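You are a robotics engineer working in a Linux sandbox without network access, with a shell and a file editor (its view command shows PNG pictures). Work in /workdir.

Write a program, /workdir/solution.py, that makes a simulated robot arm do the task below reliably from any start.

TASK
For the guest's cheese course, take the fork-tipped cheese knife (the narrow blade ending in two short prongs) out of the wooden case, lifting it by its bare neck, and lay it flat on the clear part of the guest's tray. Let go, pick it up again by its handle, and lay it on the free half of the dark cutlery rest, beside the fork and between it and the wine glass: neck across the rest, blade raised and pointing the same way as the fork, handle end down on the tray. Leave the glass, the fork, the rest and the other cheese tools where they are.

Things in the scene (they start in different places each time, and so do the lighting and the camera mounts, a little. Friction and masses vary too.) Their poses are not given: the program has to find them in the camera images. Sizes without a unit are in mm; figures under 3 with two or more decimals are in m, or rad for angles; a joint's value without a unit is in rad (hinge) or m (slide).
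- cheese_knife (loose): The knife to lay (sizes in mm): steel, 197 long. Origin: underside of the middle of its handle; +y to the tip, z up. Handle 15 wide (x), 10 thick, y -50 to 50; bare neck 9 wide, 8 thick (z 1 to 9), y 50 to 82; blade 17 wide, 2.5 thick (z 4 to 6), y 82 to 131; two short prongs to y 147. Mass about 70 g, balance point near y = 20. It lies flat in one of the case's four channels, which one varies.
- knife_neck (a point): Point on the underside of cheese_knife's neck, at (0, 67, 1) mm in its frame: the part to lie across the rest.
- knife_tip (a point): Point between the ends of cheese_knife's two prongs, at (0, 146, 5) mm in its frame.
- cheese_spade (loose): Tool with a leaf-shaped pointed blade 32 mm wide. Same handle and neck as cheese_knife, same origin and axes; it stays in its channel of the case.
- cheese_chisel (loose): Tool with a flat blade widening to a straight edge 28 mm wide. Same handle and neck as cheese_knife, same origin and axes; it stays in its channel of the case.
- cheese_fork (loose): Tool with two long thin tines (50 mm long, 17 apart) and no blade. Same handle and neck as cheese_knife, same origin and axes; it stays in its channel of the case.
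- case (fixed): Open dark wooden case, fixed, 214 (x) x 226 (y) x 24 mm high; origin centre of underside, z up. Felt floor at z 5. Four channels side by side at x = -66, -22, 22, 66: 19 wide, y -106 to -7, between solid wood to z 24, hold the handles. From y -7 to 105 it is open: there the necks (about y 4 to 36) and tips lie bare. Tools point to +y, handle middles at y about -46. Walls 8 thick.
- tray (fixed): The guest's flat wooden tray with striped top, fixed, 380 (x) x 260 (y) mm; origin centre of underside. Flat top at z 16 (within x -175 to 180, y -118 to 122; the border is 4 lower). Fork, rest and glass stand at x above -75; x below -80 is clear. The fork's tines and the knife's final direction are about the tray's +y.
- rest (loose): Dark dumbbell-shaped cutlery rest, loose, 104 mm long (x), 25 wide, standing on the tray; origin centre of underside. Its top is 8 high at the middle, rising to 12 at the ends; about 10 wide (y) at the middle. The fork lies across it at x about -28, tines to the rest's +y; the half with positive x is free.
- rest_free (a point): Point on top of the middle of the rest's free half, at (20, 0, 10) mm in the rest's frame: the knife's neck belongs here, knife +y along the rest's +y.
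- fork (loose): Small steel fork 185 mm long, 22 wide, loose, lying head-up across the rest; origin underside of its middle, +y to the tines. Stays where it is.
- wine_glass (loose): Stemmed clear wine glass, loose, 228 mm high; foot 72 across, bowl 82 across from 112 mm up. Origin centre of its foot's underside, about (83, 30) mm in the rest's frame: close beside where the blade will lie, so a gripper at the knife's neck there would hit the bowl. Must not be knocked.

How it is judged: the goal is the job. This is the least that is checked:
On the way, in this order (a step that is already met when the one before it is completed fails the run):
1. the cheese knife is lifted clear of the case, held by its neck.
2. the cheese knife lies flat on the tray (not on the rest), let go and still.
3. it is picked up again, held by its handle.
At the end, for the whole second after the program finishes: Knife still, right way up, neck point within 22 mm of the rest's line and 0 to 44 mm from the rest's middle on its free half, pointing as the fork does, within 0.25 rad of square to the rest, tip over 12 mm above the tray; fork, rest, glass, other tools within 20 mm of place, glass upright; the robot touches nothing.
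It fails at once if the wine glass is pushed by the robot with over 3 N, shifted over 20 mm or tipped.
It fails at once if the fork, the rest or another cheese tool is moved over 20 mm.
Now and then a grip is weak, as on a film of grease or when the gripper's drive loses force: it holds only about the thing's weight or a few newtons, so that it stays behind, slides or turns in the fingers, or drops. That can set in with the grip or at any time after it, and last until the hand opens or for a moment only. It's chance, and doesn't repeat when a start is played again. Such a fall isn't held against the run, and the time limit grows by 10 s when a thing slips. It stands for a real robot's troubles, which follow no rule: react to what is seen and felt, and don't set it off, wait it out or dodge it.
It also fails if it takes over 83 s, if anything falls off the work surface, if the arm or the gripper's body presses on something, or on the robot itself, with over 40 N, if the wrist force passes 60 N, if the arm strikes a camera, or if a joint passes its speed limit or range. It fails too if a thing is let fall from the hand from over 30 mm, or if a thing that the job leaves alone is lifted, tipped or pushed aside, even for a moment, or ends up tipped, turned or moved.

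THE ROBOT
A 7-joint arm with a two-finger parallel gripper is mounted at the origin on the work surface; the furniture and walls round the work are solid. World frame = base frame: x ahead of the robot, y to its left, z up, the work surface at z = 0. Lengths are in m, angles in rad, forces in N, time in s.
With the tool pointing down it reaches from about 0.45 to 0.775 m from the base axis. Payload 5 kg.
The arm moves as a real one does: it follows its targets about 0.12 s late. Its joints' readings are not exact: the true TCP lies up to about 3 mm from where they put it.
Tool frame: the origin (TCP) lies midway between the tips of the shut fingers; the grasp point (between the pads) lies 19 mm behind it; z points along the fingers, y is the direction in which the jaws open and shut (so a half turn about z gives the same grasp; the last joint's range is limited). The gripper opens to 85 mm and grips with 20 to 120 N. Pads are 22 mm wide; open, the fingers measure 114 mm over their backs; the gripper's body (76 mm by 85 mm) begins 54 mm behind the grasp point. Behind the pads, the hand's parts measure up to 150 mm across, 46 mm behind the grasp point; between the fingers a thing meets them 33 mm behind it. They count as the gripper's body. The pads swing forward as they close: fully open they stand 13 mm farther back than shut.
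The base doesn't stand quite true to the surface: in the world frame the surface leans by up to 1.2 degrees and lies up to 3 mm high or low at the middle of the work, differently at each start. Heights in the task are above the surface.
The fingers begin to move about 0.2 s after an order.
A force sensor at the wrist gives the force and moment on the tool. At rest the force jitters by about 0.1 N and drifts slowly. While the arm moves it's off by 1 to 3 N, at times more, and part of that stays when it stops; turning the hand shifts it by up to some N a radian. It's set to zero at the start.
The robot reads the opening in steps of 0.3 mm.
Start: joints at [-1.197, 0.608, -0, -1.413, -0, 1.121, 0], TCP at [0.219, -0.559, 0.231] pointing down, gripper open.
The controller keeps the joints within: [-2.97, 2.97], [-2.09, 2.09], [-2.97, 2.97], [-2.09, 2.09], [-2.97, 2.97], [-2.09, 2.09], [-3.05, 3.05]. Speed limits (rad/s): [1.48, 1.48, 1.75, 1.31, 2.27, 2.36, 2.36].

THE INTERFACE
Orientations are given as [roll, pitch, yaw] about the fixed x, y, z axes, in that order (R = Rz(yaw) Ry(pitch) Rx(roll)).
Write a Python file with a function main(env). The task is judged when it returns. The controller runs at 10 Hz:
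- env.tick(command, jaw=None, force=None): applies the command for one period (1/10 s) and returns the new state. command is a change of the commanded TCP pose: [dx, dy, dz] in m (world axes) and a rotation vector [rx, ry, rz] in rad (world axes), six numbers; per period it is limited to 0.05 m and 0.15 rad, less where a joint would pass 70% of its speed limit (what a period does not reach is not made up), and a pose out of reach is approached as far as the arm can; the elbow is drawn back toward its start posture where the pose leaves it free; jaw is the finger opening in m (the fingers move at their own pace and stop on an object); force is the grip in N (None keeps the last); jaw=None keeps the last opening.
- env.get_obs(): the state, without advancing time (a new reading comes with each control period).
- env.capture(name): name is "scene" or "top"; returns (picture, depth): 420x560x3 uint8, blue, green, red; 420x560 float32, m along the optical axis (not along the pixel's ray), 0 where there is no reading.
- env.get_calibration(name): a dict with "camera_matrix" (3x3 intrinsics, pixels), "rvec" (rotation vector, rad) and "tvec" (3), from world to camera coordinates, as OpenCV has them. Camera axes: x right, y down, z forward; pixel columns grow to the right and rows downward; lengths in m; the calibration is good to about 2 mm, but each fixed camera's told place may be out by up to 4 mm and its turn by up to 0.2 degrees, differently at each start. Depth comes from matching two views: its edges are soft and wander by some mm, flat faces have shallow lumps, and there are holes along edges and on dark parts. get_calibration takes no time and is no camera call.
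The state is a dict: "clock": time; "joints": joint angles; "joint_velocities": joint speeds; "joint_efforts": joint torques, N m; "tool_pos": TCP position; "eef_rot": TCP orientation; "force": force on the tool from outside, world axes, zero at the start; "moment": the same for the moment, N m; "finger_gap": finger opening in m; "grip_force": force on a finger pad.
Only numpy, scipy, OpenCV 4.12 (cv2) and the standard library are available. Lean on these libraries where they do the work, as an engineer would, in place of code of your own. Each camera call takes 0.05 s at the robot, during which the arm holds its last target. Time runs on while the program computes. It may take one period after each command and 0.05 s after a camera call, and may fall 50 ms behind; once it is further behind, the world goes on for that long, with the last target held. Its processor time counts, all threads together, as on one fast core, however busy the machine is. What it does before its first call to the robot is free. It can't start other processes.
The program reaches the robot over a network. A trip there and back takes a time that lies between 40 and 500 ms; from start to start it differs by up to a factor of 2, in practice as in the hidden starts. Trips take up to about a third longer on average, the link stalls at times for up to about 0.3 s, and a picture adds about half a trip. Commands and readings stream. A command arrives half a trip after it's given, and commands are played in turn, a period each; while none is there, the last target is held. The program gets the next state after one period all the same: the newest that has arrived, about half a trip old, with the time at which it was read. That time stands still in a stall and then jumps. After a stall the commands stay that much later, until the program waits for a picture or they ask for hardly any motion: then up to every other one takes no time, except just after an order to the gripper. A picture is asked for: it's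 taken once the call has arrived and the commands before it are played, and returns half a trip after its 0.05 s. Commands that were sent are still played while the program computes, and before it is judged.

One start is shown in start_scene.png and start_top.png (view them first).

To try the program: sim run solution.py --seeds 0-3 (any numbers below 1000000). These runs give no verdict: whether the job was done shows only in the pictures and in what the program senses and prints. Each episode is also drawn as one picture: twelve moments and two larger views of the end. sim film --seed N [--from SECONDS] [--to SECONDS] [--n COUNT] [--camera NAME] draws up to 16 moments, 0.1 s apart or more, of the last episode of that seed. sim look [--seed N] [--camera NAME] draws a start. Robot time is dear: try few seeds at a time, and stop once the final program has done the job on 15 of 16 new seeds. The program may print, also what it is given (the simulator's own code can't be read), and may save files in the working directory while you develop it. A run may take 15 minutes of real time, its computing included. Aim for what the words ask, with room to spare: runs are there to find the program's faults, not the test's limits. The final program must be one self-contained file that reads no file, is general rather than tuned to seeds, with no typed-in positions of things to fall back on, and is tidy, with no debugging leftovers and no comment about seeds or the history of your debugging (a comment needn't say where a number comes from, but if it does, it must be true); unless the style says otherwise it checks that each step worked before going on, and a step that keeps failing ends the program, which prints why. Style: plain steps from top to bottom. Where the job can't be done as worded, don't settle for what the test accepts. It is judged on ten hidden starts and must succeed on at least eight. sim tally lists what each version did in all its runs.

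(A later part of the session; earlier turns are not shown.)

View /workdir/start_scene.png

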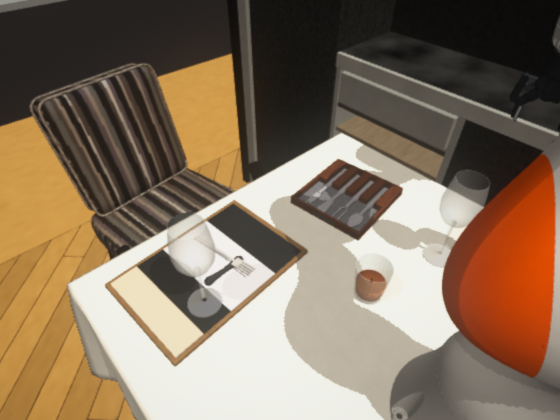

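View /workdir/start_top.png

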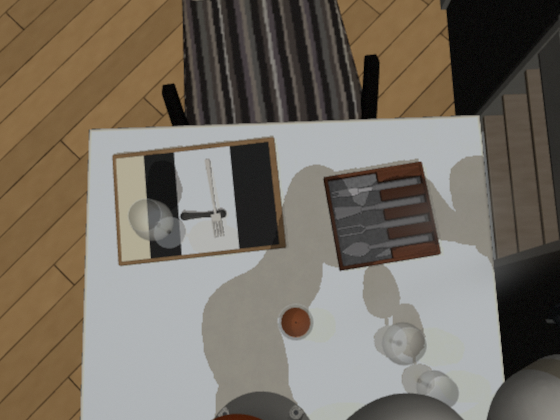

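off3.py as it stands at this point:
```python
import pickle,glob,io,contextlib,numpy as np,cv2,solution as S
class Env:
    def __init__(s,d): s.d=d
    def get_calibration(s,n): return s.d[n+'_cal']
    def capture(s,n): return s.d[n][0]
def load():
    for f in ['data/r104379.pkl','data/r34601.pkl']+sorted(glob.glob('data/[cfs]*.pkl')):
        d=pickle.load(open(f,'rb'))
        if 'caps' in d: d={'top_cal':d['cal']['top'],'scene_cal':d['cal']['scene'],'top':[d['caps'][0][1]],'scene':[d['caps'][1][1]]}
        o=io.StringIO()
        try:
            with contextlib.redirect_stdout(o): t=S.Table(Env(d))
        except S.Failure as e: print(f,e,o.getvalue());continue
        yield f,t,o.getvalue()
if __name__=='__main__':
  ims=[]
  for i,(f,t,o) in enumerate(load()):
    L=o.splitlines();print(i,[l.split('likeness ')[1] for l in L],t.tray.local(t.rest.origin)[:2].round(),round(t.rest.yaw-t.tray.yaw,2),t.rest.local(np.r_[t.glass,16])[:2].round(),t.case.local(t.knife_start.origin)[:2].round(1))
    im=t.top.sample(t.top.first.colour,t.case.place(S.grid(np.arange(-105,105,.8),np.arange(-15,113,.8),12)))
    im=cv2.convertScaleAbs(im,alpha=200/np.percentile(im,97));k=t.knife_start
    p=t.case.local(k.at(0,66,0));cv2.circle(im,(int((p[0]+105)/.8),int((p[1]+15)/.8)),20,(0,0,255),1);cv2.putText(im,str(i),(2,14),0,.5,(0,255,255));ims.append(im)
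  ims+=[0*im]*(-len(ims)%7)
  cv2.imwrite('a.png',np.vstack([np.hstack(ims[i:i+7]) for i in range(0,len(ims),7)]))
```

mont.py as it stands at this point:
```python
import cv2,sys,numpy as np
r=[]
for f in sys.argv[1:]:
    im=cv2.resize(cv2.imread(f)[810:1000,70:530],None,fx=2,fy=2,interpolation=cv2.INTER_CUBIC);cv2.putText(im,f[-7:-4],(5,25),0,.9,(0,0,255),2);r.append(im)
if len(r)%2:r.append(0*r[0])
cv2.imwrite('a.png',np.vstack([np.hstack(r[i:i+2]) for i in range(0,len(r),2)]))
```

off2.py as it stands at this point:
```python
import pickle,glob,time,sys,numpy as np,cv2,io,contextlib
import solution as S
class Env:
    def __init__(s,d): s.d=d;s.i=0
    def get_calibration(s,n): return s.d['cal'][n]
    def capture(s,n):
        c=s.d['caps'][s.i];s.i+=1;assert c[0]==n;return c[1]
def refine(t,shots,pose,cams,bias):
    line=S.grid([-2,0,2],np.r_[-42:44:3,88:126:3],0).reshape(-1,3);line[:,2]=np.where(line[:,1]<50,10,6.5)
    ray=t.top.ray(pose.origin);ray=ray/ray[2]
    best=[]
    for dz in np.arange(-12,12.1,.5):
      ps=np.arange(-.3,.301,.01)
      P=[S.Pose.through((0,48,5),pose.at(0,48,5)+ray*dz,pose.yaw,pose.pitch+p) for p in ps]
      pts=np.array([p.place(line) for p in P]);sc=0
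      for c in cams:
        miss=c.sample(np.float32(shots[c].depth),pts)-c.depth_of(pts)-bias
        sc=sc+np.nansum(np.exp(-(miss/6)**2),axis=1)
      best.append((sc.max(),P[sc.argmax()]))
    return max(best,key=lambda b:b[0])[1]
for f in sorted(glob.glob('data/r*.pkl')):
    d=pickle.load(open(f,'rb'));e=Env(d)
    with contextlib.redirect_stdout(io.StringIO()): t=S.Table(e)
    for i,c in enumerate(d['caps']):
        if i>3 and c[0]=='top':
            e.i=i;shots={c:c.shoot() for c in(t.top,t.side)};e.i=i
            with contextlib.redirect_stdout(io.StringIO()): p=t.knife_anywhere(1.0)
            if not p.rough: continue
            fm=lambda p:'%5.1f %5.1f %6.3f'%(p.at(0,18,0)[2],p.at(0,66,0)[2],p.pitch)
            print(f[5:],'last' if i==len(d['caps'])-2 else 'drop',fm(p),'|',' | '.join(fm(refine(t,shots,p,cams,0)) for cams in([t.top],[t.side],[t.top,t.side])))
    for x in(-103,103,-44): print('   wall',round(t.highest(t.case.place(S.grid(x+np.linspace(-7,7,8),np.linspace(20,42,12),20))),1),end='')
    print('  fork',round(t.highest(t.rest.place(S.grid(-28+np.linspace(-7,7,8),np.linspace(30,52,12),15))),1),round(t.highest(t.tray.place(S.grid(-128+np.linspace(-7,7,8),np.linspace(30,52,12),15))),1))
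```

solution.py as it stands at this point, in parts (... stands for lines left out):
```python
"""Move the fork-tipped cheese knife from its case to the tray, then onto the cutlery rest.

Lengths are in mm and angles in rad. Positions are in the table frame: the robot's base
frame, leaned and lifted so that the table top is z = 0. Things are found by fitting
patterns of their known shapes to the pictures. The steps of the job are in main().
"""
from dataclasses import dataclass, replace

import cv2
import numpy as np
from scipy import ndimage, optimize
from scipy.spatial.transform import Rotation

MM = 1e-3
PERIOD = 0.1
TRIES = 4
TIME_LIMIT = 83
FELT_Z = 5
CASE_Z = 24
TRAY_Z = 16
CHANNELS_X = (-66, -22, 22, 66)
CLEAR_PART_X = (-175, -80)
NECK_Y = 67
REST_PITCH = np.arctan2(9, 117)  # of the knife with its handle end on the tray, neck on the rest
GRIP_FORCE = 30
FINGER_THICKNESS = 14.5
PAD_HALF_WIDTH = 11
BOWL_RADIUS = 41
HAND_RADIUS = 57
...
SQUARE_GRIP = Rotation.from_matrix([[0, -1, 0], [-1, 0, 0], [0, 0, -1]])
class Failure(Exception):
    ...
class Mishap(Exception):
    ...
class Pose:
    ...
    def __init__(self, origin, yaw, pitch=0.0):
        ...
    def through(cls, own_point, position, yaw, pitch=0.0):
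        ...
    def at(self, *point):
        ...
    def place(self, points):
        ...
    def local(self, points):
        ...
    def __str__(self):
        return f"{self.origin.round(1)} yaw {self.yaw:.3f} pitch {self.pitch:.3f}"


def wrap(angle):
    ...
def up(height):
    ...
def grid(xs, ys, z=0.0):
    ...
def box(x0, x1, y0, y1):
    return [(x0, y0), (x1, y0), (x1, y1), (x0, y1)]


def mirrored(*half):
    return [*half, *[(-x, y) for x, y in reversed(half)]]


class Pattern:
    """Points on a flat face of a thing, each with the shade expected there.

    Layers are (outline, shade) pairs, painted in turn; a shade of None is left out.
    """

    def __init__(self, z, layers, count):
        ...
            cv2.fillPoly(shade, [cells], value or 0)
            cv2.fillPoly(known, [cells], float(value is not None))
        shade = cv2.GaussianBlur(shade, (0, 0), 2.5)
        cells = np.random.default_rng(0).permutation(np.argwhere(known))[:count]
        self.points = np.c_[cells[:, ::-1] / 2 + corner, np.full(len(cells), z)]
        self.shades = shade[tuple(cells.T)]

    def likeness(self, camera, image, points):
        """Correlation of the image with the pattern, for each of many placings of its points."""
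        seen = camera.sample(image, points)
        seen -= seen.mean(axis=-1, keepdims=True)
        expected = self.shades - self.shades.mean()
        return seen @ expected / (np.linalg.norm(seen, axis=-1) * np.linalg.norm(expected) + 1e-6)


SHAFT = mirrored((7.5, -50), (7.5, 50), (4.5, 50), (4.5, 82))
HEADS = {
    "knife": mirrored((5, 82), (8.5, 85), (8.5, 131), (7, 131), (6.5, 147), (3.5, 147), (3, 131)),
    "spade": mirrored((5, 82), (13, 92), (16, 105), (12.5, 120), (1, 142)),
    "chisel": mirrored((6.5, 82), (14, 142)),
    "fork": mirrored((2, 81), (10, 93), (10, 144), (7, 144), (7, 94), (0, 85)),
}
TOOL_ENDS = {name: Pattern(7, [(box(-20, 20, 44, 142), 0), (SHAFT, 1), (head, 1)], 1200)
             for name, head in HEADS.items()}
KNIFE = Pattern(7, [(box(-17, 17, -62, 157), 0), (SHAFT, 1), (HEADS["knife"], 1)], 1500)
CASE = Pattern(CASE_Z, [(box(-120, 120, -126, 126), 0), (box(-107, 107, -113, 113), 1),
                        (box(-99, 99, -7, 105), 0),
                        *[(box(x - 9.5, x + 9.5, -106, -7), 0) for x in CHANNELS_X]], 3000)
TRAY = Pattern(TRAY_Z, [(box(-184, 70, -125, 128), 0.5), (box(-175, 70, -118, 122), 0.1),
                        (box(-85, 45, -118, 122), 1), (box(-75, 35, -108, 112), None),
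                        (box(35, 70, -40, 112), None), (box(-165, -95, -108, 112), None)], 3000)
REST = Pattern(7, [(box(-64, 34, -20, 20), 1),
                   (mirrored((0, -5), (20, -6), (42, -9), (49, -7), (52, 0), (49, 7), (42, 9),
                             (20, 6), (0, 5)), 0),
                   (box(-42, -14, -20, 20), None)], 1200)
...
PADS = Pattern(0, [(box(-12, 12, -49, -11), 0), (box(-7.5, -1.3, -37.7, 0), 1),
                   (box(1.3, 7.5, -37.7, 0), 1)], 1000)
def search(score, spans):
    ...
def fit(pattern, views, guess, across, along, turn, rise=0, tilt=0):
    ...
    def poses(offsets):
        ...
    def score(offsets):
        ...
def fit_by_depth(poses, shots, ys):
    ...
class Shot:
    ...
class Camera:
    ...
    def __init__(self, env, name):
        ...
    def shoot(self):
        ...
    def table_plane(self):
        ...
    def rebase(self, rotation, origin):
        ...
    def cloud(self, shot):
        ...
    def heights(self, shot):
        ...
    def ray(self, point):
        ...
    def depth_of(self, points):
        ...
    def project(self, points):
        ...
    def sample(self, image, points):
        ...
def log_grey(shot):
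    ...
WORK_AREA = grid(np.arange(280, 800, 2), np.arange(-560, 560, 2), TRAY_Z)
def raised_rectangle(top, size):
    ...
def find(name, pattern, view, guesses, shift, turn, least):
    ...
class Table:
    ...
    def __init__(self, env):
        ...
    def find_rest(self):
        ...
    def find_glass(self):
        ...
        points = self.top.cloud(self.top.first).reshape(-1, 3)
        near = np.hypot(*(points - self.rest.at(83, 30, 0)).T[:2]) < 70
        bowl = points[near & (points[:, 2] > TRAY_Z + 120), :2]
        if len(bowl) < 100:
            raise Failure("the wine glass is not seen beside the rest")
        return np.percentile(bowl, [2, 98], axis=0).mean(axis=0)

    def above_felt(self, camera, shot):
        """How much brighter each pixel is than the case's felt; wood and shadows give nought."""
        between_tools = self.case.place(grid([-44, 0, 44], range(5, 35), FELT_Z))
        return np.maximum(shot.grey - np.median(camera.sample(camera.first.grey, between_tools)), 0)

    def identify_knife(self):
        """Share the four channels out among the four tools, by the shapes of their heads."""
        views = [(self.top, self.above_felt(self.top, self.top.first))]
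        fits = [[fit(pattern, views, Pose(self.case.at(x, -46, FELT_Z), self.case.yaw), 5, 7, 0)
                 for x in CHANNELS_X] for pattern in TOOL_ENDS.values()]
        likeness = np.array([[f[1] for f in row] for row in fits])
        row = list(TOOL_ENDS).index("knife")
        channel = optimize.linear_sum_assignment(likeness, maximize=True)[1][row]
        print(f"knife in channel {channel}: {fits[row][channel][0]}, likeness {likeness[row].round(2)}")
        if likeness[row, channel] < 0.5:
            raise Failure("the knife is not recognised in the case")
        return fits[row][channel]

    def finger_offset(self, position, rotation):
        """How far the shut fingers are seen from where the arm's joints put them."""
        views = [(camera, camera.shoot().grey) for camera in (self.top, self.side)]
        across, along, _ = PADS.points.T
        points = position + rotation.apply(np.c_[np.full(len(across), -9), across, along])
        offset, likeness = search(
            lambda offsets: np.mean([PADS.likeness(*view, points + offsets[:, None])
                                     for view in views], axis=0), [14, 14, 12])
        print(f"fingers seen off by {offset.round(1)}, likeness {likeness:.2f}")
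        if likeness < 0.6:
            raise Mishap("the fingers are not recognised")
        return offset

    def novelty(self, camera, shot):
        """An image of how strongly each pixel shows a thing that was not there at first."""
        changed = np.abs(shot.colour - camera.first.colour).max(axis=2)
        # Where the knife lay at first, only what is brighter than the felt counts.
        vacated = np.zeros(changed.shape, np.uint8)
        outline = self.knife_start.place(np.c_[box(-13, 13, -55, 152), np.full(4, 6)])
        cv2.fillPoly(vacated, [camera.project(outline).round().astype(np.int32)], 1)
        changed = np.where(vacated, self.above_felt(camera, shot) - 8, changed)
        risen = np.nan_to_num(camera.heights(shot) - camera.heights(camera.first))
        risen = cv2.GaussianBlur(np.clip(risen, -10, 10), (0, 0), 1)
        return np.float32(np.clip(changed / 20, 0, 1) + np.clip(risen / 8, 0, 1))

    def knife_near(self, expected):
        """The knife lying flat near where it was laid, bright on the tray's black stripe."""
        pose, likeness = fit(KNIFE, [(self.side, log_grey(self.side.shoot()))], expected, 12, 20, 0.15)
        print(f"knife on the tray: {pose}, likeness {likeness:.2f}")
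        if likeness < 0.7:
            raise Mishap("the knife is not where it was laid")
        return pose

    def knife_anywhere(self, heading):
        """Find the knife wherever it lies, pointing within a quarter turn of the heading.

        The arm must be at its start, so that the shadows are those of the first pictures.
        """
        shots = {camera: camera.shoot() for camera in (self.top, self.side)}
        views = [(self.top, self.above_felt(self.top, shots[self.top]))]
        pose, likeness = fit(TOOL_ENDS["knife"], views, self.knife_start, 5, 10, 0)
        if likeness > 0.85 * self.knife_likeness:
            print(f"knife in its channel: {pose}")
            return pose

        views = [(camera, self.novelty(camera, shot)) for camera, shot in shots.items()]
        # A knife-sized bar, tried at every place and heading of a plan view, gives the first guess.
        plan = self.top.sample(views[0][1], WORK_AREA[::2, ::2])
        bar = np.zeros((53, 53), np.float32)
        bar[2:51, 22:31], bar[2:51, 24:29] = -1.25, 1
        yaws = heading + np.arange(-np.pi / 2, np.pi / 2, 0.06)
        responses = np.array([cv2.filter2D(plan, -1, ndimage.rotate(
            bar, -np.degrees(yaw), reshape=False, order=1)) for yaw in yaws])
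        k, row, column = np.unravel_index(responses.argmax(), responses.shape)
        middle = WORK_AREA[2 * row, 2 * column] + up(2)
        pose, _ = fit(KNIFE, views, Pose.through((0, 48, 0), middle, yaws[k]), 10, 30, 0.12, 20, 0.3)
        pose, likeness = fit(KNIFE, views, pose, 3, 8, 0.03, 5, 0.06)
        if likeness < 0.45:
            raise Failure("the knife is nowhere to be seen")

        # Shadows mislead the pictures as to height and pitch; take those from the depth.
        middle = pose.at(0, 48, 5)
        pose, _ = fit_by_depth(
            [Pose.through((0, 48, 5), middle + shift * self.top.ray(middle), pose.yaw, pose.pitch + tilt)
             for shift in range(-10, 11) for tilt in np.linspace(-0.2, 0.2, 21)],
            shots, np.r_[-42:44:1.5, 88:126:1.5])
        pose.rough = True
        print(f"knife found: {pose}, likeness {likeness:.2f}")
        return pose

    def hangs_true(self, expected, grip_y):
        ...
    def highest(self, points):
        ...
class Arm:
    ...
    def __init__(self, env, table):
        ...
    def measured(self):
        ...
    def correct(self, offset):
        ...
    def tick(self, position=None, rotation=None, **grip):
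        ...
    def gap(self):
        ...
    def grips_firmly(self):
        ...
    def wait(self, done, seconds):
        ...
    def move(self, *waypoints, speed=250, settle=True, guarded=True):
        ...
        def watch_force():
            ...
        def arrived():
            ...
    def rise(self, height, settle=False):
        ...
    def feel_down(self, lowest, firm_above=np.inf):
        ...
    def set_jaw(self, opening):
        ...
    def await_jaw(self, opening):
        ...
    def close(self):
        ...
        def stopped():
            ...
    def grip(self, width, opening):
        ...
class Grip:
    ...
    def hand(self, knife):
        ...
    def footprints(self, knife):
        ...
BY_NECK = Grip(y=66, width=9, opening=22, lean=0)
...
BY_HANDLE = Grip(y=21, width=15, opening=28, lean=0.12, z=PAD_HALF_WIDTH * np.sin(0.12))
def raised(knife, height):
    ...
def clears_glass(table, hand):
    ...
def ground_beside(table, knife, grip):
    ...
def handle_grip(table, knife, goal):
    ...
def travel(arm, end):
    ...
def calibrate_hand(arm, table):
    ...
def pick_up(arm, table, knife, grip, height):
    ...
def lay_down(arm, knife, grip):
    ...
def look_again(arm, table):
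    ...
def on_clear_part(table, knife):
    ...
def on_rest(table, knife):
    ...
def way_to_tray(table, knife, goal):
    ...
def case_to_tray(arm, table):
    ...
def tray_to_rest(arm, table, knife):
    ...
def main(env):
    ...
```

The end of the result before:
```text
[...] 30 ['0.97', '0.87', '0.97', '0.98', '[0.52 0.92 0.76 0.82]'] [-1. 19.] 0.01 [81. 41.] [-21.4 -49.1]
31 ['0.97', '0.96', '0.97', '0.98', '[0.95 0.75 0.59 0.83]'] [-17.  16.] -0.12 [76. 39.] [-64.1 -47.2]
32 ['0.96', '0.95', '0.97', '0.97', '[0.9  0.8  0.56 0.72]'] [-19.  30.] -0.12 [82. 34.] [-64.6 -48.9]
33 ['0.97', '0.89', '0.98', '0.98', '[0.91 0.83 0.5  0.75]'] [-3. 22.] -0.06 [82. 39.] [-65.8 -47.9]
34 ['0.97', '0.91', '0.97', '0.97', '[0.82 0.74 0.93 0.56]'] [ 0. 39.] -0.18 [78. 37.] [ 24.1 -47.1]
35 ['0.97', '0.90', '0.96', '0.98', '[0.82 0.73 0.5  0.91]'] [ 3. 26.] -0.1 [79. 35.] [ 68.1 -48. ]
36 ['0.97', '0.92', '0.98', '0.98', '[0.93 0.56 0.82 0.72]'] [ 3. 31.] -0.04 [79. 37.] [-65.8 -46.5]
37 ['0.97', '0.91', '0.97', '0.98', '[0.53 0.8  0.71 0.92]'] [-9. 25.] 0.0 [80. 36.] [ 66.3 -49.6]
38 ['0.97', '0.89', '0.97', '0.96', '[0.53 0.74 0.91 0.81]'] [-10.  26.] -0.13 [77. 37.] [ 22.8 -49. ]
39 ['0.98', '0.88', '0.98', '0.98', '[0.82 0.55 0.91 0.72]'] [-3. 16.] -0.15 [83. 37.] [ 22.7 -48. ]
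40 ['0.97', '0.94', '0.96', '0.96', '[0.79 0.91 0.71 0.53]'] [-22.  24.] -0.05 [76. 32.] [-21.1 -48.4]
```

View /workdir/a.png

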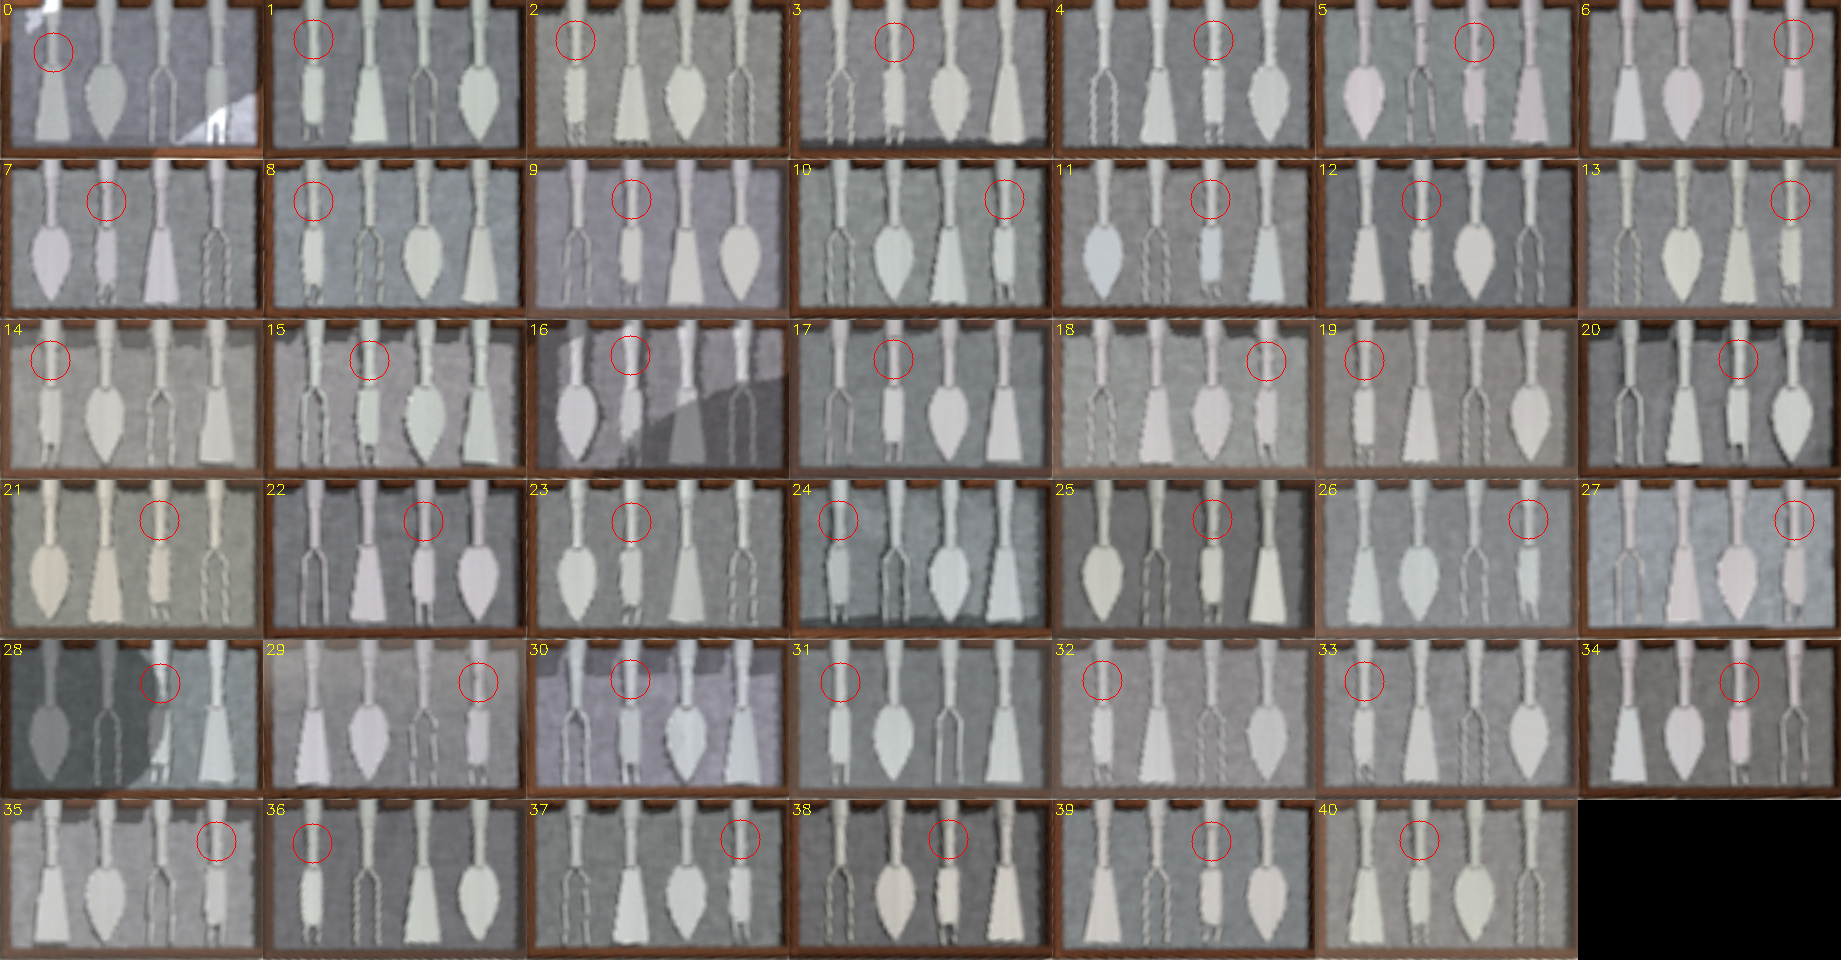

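```bash
cd /workdir; python3 - <<'E'
s=open('solution.py').read()
def rep(a,b):
    global s
    assert a in s,a
    s=s.replace(a,b)
def span(a,b,new):
    global s
    i=s.index(a);j=s.index(b,i);s=s[:i]+new+s[j:]
span("class Pattern:","    def likeness(",'''def paint(layers):
    """Paint (outline, shade) layers in turn on half-millimetre cells, blurred as a camera would.

    Returns the cells' shades, which cells count (a shade of None does not) and their positions.
    """
    corner = np.min(layers[0][0], axis=0)
    width, height = (2 * np.ptp(layers[0][0], axis=0)).astype(int)
    shades, known = np.zeros((2, height, width), np.float32)
    for outline, shade in layers:
        cells = np.round(2 * (np.array(outline) - corner)).astype(np.int32)
        cv2.fillPoly(shades, [cells], shade or 0)
        cv2.fillPoly(known, [cells], float(shade is not None))
    positions = grid(range(width), range(height)) / 2 + [*corner, 0]
    return cv2.GaussianBlur(shades, (0, 0), 2.5), known > 0, positions


def some_of(cells, count):
    return tuple(np.random.default_rng(0).permutation(np.argwhere(cells))[:count].T)


class Pattern:
    """Points on a flat face of a thing at height z, each with the shade expected there."""

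    def __init__(self, z, layers, count):
        shades, known, positions = paint(layers)
        cells = some_of(known, count)
        self.points, self.shades = positions[cells] + up(z), shades[cells]

''')
rep('''

SHAFT = ''','''

class Outline:
    """Pairs of points just inside and outside a light thing's edge.

    Each pair is compared on its own, so a shadow across the thing does little harm.
    """

    def __init__(self, z, layers, count):
        shades, _, positions = paint(layers)
        cells = some_of(abs(shades - 0.5) < 0.1, count)
        inward = np.dstack([*np.gradient(shades)[::-1], 0 * shades])[cells]
        inward /= np.linalg.norm(inward, axis=1, keepdims=True)
        self.points = np.r_[positions[cells] + 2 * inward, positions[cells] - 2.5 * inward] + up(z)

    def likeness(self, camera, log_image, points):
        """The share of the edge that shows, for each of many placings of its points."""
        inside, outside = np.split(camera.sample(log_image, points), 2, axis=-1)
        return np.tanh((inside - outside) / 0.15).mean(axis=-1)


SHAFT = ''')
rep("{name: Pattern(7, [(box(-20, 20, 44, 142), 0), (SHAFT, 1), (head, 1)], 1200)","{name: Outline(7, [(box(-20, 20, 44, 140), 0), (SHAFT, 1), (head, 1)], 400)")
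span("    def above_felt(","    def finger_offset(",'''    def identify_knife(self):
        """Share the four channels out among the four tools, by the shapes of their heads."""
        views = [(self.top, log_grey(self.top.first))]
        fits = [[fit(outline, views, Pose(self.case.at(x, -47, FELT_Z), self.case.yaw), 4, 5, 0)
                 for x in CHANNELS_X] for outline in TOOL_ENDS.values()]
        likeness = np.array([[f[1] for f in row] for row in fits])
        knife = list(TOOL_ENDS).index("knife")
        sharings = sorted((likeness[range(4), order].sum(), order[knife])
                          for order in permutations(range(4)))
        best, channel = sharings[-1]
        margin = best - max(total for total, other in sharings if other != channel)
        print(f"knife in channel {channel}: {fits[knife][channel][0]}, "
              f"likeness {likeness[knife, channel]:.2f}, margin {margin:.2f}")
        if margin < 0.1:
            raise Failure("the knife cannot be told from the other tools")
        return fits[knife][channel]

''')
rep("from dataclasses import dataclass, replace\n","from dataclasses import dataclass, replace\nfrom itertools import permutations\n")
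span("        # Where the knife lay at first, only","        risen = np.nan",'''        # Where the knife lay at first, the darker felt that it leaves bare must not count.
        vacated = np.zeros(changed.shape, np.uint8)
        for part in (SHAFT, HEADS["knife"]):
            corners = camera.project(self.knife_start.place(np.c_[part, np.full(len(part), 7)]))
            cv2.fillPoly(vacated, [corners.round().astype(np.int32)], 1)
        changed = np.select([cv2.erode(vacated, None) > 0, cv2.dilate(vacated, None, iterations=2) > 0],
                            [2 * (shot.grey - 0.88 * camera.first.grey), shot.grey - camera.first.grey],
                            changed)
''')
rep("views = [(self.top, self.above_felt(self.top, shots[self.top]))]","views = [(self.top, log_grey(shots[self.top]))]")
rep("likeness > 0.85 * self","likeness > 0.75 * self")
open('solution.py','w').write(s)
E
python3 off3.py; sed -i 's/print(f\[5:\].*/print(f,i,fm(p),round(p.yaw,2),p.origin.round())/; s/if not p.rough: continue/if not p.rough: print(f,i,"in channel");continue/' off2.py;  python3 off2.py | grep -v wall
```

View /workdir/a.png

```text
0 ['0.95', '0.81', '0.97', '0.97', '0.84, margin 0.40'] [-5. 25.] -0.16 [82. 41.] [ 68.1 -46. ]
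1 ['0.98', '0.90', '0.98', '0.96', '0.88, margin 0.34'] [-4. 25.] -0.06 [82. 37.] [-64.6 -47.6]
2 ['0.97', '0.93', '0.96', '0.98', '0.85, margin 0.39'] [-9. 23.] 0.01 [81. 40.] [-65.  -49.5]
3 ['0.97', '0.92', '0.98', '0.88', '0.87, margin 0.41'] [-12.  34.] -0.17 [83. 36.] [-20.9 -43.8]
4 ['0.97', '0.90', '0.98', '0.87', '0.94, margin 0.41'] [ 4. 40.] -0.04 [81. 36.] [ 24.6 -47.3]
5 ['0.97', '0.94', '0.98', '0.97', '0.77, margin 0.36'] [-12.  35.] -0.05 [79. 39.] [ 22.8 -46.3]
6 ['0.98', '0.95', '0.97', '0.97', '0.81, margin 0.38'] [-19.  38.] -0.18 [80. 34.] [ 67.3 -50.7]
7 ['0.98', '0.94', '0.97', '0.97', '0.77, margin 0.33'] [-11.  39.] -0.15 [80. 40.] [-19.6 -49.5]
8 ['0.98', '0.92', '0.97', '0.96', '0.74, margin 0.33'] [-12.  39.] -0.08 [81. 33.] [-64.4 -49.2]
9 ['0.97', '0.96', '0.98', '0.96', '0.77, margin 0.31'] [-21.  37.] -0.09 [80. 37.] [-20.2 -48.7]
10 ['0.98', '0.91', '0.98', '0.95', '0.89, margin 0.42'] [-5. 30.] -0.16 [82. 32.] [ 67.5 -46.5]
11 ['0.98', '0.92', '0.97', '0.94', '0.82, margin 0.32'] [-14.  25.] -0.08 [79. 35.] [ 22.3 -49.8]
12 ['0.98', '0.89', '0.98', '0.97', '0.95, margin 0.36'] [ 2. 35.] -0.19 [81. 38.] [-19.6 -47.7]
13 ['0.97', '0.93', '0.98', '0.95', '0.80, margin 0.39'] [-22.  37.] -0.0 [79. 34.] [ 65.6 -49.2]
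14 ['0.97', '0.92', '0.98', '0.97', '0.84, margin 0.39'] [-22.  28.] -0.05 [80. 35.] [-64.5 -48.5]
15 ['0.97', '0.96', '0.97', '0.99', '0.82, margin 0.39'] [-11.  37.] -0.09 [78. 40.] [-20.3 -48.7]
16 ['0.94', '0.91', '0.97', '0.96', '0.89, margin 0.34'] [-11.  38.] -0.19 [83. 41.] [-20.7 -44.1]
17 ['0.97', '0.89', '0.97', '0.98', '0.90, margin 0.38'] [-7. 26.] -0.12 [83. 35.] [-21.  -47.2]
18 ['0.96', '0.89', '0.95', '0.99', '0.77, margin 0.33'] [-4. 19.] -0.04 [79. 34.] [ 66.7 -49.3]
19 ['0.95', '0.88', '0.97', '0.97', '0.85, margin 0.37'] [-13.  33.] -0.19 [78. 38.] [-65.3 -45.8]
20 ['0.97', '0.89', '0.97', '0.98', '0.96, margin 0.47'] [ 4. 20.] -0.18 [84. 39.] [ 23.5 -47.3]
21 ['0.97', '0.88', '0.96', '0.99', '0.81, margin 0.36'] [-5. 28.] -0.16 [81. 36.] [ 22.5 -48.1]
22 ['0.97', '0.91', '0.98', '0.98', '0.94, margin 0.38'] [-20.  16.] -0.06 [82. 36.] [ 24.2 -46.3]
23 ['0.98', '0.88', '0.98', '0.97', '0.85, margin 0.33'] [-10.  31.] -0.11 [84. 39.] [-20.4 -44.2]
24 ['0.95', '0.85', '0.98', '0.97', '0.89, margin 0.41'] [-12.  30.] -0.05 [81. 40.] [-65.  -48.5]
25 ['0.96', '0.90', '0.97', '0.97', '0.94, margin 0.37'] [-14.  35.] -0.17 [78. 36.] [ 23.8 -46.4]
26 ['0.97', '0.94', '0.98', '0.97', '0.83, margin 0.40'] [-15.  23.] -0.05 [79. 36.] [ 66.1 -49.4]
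27 ['0.97', '0.91', '0.98', '0.96', '0.65, margin 0.29'] [-4. 18.] -0.06 [81. 41.] [ 68.5 -49.4]
28 ['0.97', '0.95', '0.98', '0.98', '0.90, margin 0.44'] [-13.  32.] -0.04 [84. 42.] [ 22.4 -44. ]
29 ['0.96', '0.92', '0.97', '0.97', '0.81, margin 0.40'] [-19.  39.] -0.09 [84. 38.] [-65.1 -48.1]
30 ['0.97', '0.93', '0.86', '0.97', '0.74, margin 0.29'] [-6. 23.] -0.04 [78. 41.] [ 67.6 -47.2]
31 ['0.97', '0.87', '0.97', '0.98', '0.87, margin 0.42'] [-1. 19.] 0.01 [81. 41.] [-21.4 -45.5]
32 ['0.97', '0.96', '0.97', '0.98', '0.93, margin 0.37'] [-17.  16.] -0.12 [76. 39.] [-63.9 -46.4]
33 ['0.96', '0.95', '0.97', '0.97', '0.80, margin 0.37'] [-19.  30.] -0.12 [82. 34.] [-64.2 -47.8]
34 ['0.97', '0.89', '0.98', '0.98', '0.81, margin 0.36'] [-3. 22.] -0.06 [82. 39.] [-65.5 -48.5]
35 ['0.97', '0.91', '0.97', '0.97', '0.87, margin 0.32'] [ 0. 39.] -0.18 [78. 37.] [ 24.2 -46.2]
36 ['0.97', '0.90', '0.96', '0.98', '0.79, margin 0.36'] [ 3. 26.] -0.1 [79. 35.] [ 68.2 -48.1]
37 ['0.97', '0.92', '0.98', '0.98', '0.96, margin 0.39'] [ 3. 31.] -0.04 [79. 37.] [-65.5 -46.2]
38 ['0.97', '0.91', '0.97', '0.98', '0.91, margin 0.37'] [-9. 25.] 0.0 [80. 36.] [ 66.7 -47.5]
39 ['0.97', '0.89', '0.97', '0.96', '0.95, margin 0.39'] [-10.  26.] -0.13 [77. 37.] [ 23.1 -46.2]
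40 ['0.98', '0.88', '0.98', '0.98', '0.87, margin 0.38'] [-3. 16.] -0.15 [83. 37.] [ 23.1 -45.7]
41 ['0.97', '0.94', '0.96', '0.96', '0.84, margin 0.45'] [-22.  24.] -0.05 [76. 32.] [-21. -47.]
data/r104379.pkl 7 in channel
data/r34601.pkl 7  22.3  25.2  0.061 1.45 [595. 145.  21.]
data/r54710.pkl 7  22.2  24.3  0.045 1.59 [592. 133.  21.]
data/r59396.pkl 5  21.8  11.5 -0.216 0.04 [ 541. -204.   26.]
data/r59396.pkl 10  20.1  24.8  0.097 1.5 [571. 161.  18.]
data/r61836.pkl 7  15.6  15.5 -0.001 1.63 [562.  17.  16.]
data/r61836.pkl 10  19.8  24.0  0.086 1.54 [551. 129.  18.]
data/r63125.pkl 5 in channel
data/r63125.pkl 8  14.7  14.3 -0.008 1.68 [604.  10.  15.]
data/r63125.pkl 11  19.9  23.5  0.075 1.45 [583. 107.  19.]
data/r63285.pkl 4 in channel
data/r63285.pkl 9  19.9  23.9  0.084 1.42 [563. 119.  18.]
data/r67429.pkl 7  21.4  24.8  0.071 1.62 [567. 169.  20.]
data/r84644.pkl 4 in channel
data/r84644.pkl 9  19.4  23.7  0.089 1.49 [564. 119.  18.]
data/r90272.pkl 5  16.6  16.1 -0.010 1.12 [553. -18.  17.]
data/r90272.pkl 8  20.3  24.7  0.091 1.49 [540. 124.  19.]
```

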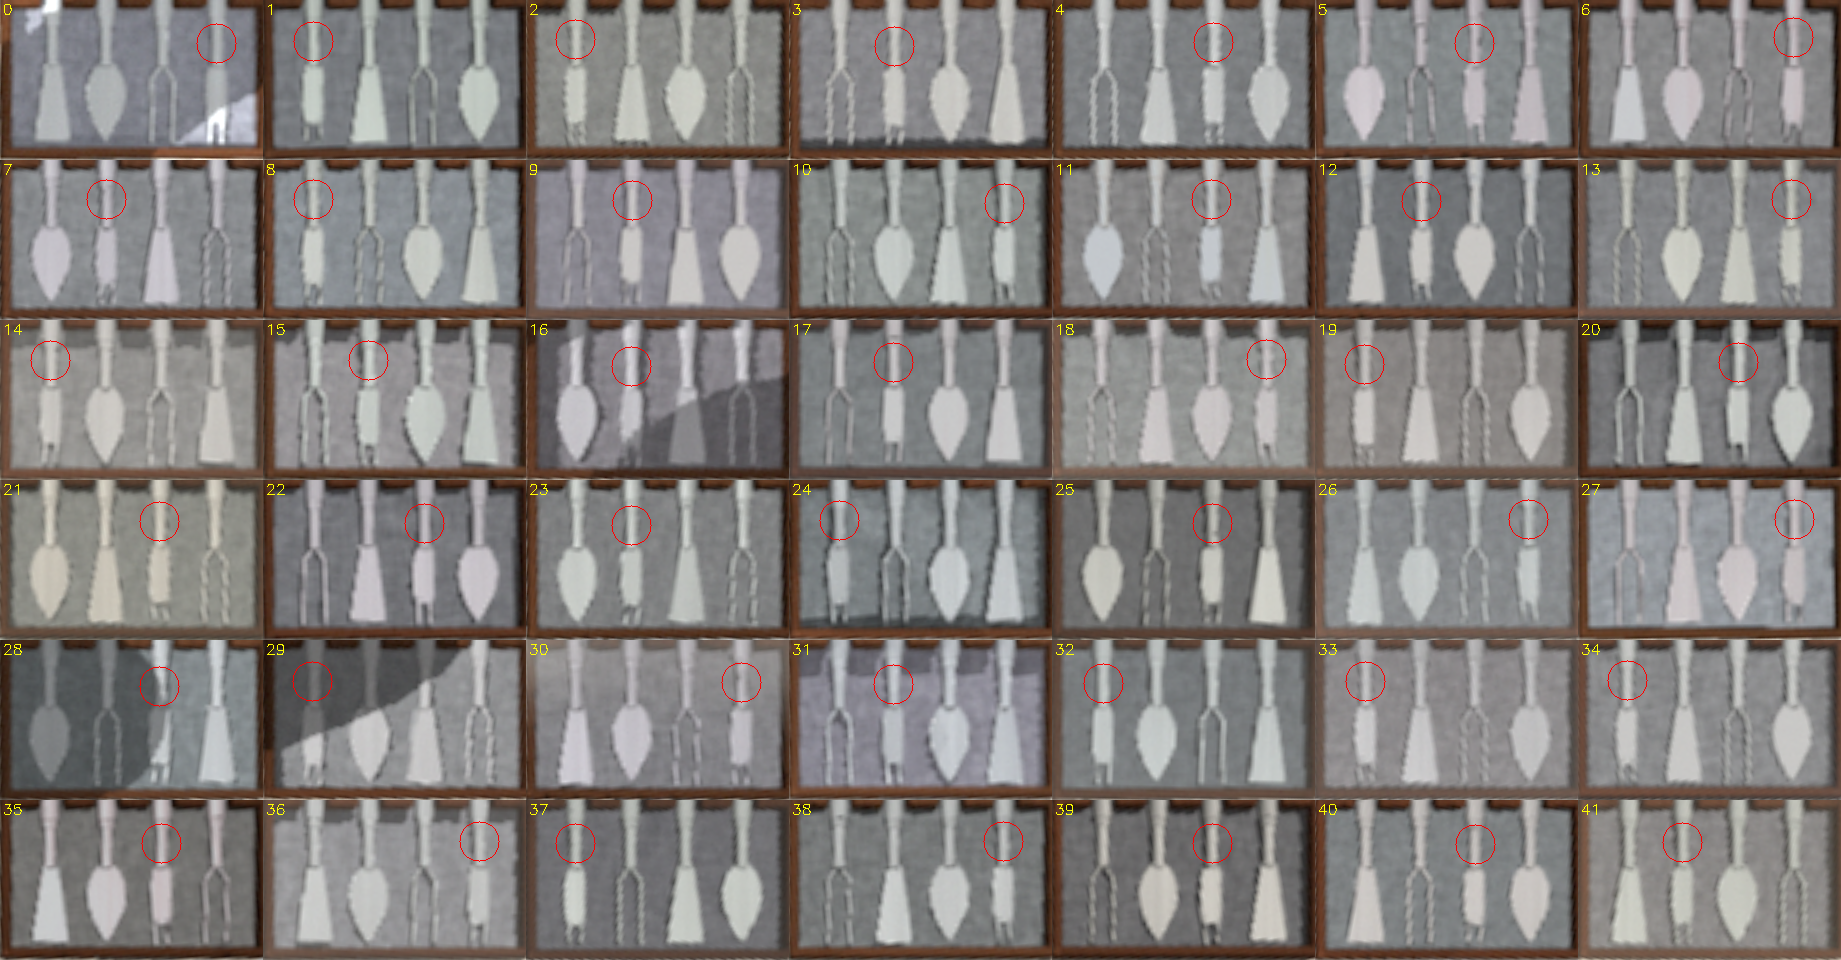

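```bash
cd /workdir; python3 - <<'E'
s=open('solution.py').read()
def rep(a,b):
    global s
    assert a in s,a
    s=s.replace(a,b)
rep("self.case.yaw), 4, 5, 0)","self.case.yaw), 4, 2.5, 0)")
rep("self.knife_start, 5, 10, 0)","self.knife_start, 4, 3, 0)")
rep("likeness > 0.75 * self","likeness > 0.85 * self")
rep("if likeness < 0.7:\n            raise Mishap(\"the knife is not where","if likeness < 0.6:\n            raise Mishap(\"the knife is not where")
rep('''        return f"{self.origin.round(1)} yaw {self.yaw:.3f} pitch {self.pitch:.3f}"''','''        x, y, z = self.origin
        return f"({x:.1f}, {y:.1f}, {z:.1f}) yaw {self.yaw:.3f} pitch {self.pitch:.3f}"''')
open('solution.py','w').write(s)
E
python3 off3.py | grep -o "margin [0-9.]*" | sort | sed -n '1p;$p'; python3 off3.py | wc -l
python3 off2.py | grep "in channel"; sed 's/^    for i,c in/    t.knife_likeness=9;print(t.knife_start)\n    for i,c in/' off2.py > off4.py; python3 off4.py | grep -v wall | grep -B1 "r63285.pkl 4\|r84644.pkl 4\|r63125.pkl 5"
sim run solution.py --seeds 106 | grep "seed\|peaks\|channel\|neck\|done\|stop"
sim run solution.py --seeds 300-307 | grep -v "tray: (.* 0\.0)\|from the side\|case: \|printed:\|rest: \|drawn" | tee run2.txt; python3 mont.py pics/film_*_30[0-7].png
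```

View /workdir/a.png

```text
margin 0.28
margin 0.48
42
data/r104379.pkl 7 in channel
data/r63125.pkl 5 in channel
data/r63285.pkl 4 in channel
data/r84644.pkl 4 in channel
(587.1, -332.0, 5.0) yaw -0.109 pitch 0.000
data/r63125.pkl 5   5.3   4.3 -0.022 -0.11 [ 586. -330.    6.]
--
(500.7, -338.8, 5.0) yaw -0.214 pitch 0.000
data/r63285.pkl 4   7.1   6.0 -0.024 -0.23 [ 498. -336.    8.]
--
(447.7, -309.1, 5.0) yaw -0.133 pitch 0.000
data/r84644.pkl 4   5.6   4.6 -0.020 -0.13 [ 447. -308.    6.]
seed 106: ran (49.32 s, 1.52 s of it while the program computed)
  peaks (forces smoothed over 0.04 s; joint_speed as a share of its limit): {'wrist_N': 14.83, 'joint_speed': 0.49}
    knife in channel 3: (602.3, -376.0, 5.0) yaw -0.018 pitch 0.000, likeness 0.84, margin 0.41
    neck at (20.6, -1.5) on the rest, turned -0.01
    done
seed 106 drawn, picture: /workdir/pics/film_73_106.png
seed 300: ran (52.81 s, 1.5 s of it while the program computed)
  peaks (forces smoothed over 0.04 s; joint_speed as a share of its limit): {'wrist_N': 17.1, 'joint_speed': 0.52}
    knife in channel 1: (491.8, -338.5, 5.0) yaw -0.125 pitch 0.000, likeness 0.82, margin 0.39
    fingers seen off by [-1.6 -2.3 -1.4], likeness 0.92
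    gripped 7.8 mm with 33 N
    knife in hand: swung by 0.00, agreement 13
    knife on the tray: (592.3, -11.7, 16.0) yaw 1.542 pitch 0.000, likeness 0.87
    gripped 13.8 mm with 32 N
    knife in hand: swung by -0.04, agreement 21
    knife found: (578.1, 120.6, 19.0) yaw 1.517 pitch 0.075, likeness 0.81
    neck at (19.3, 2.2) on the rest, turned -0.00
    done
seed 301: ran (50.15 s, 1.43 s of it while the program computed)
  peaks (forces smoothed over 0.04 s; joint_speed as a share of its limit): {'wrist_N': 19.07, 'joint_speed': 0.5}
    knife in channel 0: (447.3, -379.5, 5.0) yaw 0.216 pitch 0.000, likeness 0.94, margin 0.46
    fingers seen off by [-2.3 -7.2  0.1], likeness 0.94
    gripped 7.8 mm with 34 N
    knife in hand: swung by 0.00, agreement 13
    knife on the tray: (569.9, 8.9, 16.0) yaw 1.534 pitch 0.000, likeness 0.89
    gripped 13.8 mm with 32 N
    knife in hand: swung by -0.02, agreement 20
    knife found: (556.4, 128.7, 20.9) yaw 1.483 pitch 0.079, likeness 0.80
    neck at (18.0, 7.2) on the rest, turned -0.00
    done
seed 302: ran (45.38 s, 1.57 s of it while the program computed)
  peaks (forces smoothed over 0.04 s; joint_speed as a share of its limit): {'wrist_N': 19.53, 'joint_speed': 0.54}
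    knife in channel 0: (467.0, -332.7, 5.0) yaw 0.029 pitch 0.000, likeness 0.83, margin 0.35
    fingers seen off by [ 6.1 -3.1 -2.4], likeness 0.95
    gripped 7.8 mm with 33 N
    knife in hand: swung by 0.00, agreement 9
    knife on the tray: (578.7, -2.8, 16.0) yaw 1.608 pitch 0.000, likeness 0.93
    gripped 13.8 mm with 32 N
    knife in hand: swung by -0.08, agreement 24
    knife found: (577.6, 138.5, 20.6) yaw 1.606 pitch 0.056, likeness 0.83
    neck at (18.0, 0.1) on the rest, turned 0.00
    done
seed 303: ran (47.94 s, 1.54 s of it while the program computed)
  peaks (forces smoothed over 0.04 s; joint_speed as a share of its limit): {'wrist_N': 18.52, 'joint_speed': 0.53}
    knife in channel 0: (428.3, -345.1, 5.0) yaw -0.113 pitch 0.000, likeness 0.82, margin 0.41
    fingers seen off by [ 6.9 -3.  -4.5], likeness 0.90
    gripped 7.8 mm with 34 N
    knife in hand: swung by -0.04, agreement 12
    knife on the tray: (572.3, 6.7, 16.0) yaw 1.572 pitch 0.000, likeness 0.88
    gripped 13.8 mm with 32 N
    knife in hand: swung by -0.10, agreement 19
    knife found: (558.8, 128.2, 19.6) yaw 1.500 pitch 0.089, likeness 0.80
    neck at (20.1, 4.2) on the rest, turned 0.00
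    done
seed 304: ran (48.75 s, 1.45 s of it while the program computed)
  peaks (forces smoothed over 0.04 s; joint_speed as a share of its limit): {'wrist_N': 13.36, 'joint_speed': 0.52}
    knife in channel 2: (537.7, -312.2, 5.0) yaw 0.065 pitch 0.000, likeness 0.95, margin 0.42
    fingers seen off by [-0.7  2.7 -3.6], likeness 0.88
    gripped 7.8 mm with 33 N
    knife in hand: swung by 0.00, agreement 13
    knife on the tray: (595.9, 20.0, 16.0) yaw 1.580 pitch 0.000, likeness 0.86
    gripped 13.8 mm with 32 N
    knife in hand: swung by -0.02, agreement 21
    knife found: (587.3, 136.3, 21.6) yaw 1.434 pitch 0.063, likeness 0.82
    neck at (18.1, 5.9) on the rest, turned 0.00
    done
seed 305: ran (52.63 s, 1.62 s of it while the program computed)
  peaks (forces smoothed over 0.04 s; joint_speed as a share of its limit): {'wrist_N': 16.08, 'joint_speed': 0.49}
    knife in channel 2: (547.1, -326.8, 5.0) yaw 0.024 pitch 0.000, likeness 0.82, margin 0.32
    fingers seen off by [ 1.1  2.  -2.2], likeness 0.95
    gripped 7.8 mm with 34 N
    knife in hand: swung by -0.02, agreement 13
    knife on the tray: (558.6, 25.3, 16.0) yaw 1.637 pitch 0.000, likeness 0.93
    gripped 13.8 mm with 32 N
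    knife in hand: swung by 0.00, agreement 27
    knife found: (543.5, 159.1, 20.5) yaw 1.637 pitch 0.068, likeness 0.80
    neck at (19.2, 1.0) on the rest, turned 0.00
    done
seed 306: ran (51.69 s, 1.53 s of it while the program computed)
  peaks (forces smoothed over 0.04 s; joint_speed as a share of its limit): {'wrist_N': 17.76, 'joint_speed': 0.52}
    knife in channel 1: (471.3, -358.0, 5.0) yaw 0.181 pitch 0.000, likeness 0.86, margin 0.38
    fingers seen off by [ 0.9 -0.1 -0.6], likeness 0.95
    gripped 7.8 mm with 33 N
    knife in hand: swung by -0.04, agreement 12
    knife on the tray: (596.5, 11.9, 16.0) yaw 1.501 pitch 0.000, likeness 0.86
    gripped 13.8 mm with 32 N
    knife in hand: swung by -0.02, agreement 27
    knife found: (604.6, 144.9, 19.0) yaw 1.368 pitch 0.078, likeness 0.81
    neck at (17.3, 3.6) on the rest, turned -0.00
    done
seed 307: ran (55.43 s, 1.5 s of it while the program computed)
  peaks (forces smoothed over 0.04 s; joint_speed as a share of its limit): {'wrist_N': 19.14, 'joint_speed': 0.52}
    knife in channel 1: (507.2, -329.2, 5.0) yaw 0.202 pitch 0.000, likeness 0.97, margin 0.46
    fingers seen off by [ 1.8  2.8 -5. ], likeness 0.91
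    gripped 7.8 mm with 33 N
    knife in hand: swung by 0.00, agreement 16
    knife on the tray: (588.5, 17.0, 16.0) yaw 1.548 pitch 0.000, likeness 0.86
    gripped 13.8 mm with 32 N
    knife in hand: swung by -0.02, agreement 25
    knife found: (586.2, 162.8, 20.6) yaw 1.472 pitch 0.064, likeness 0.87
    neck at (19.6, -0.4) on the rest, turned -0.01
    done
8 run
```

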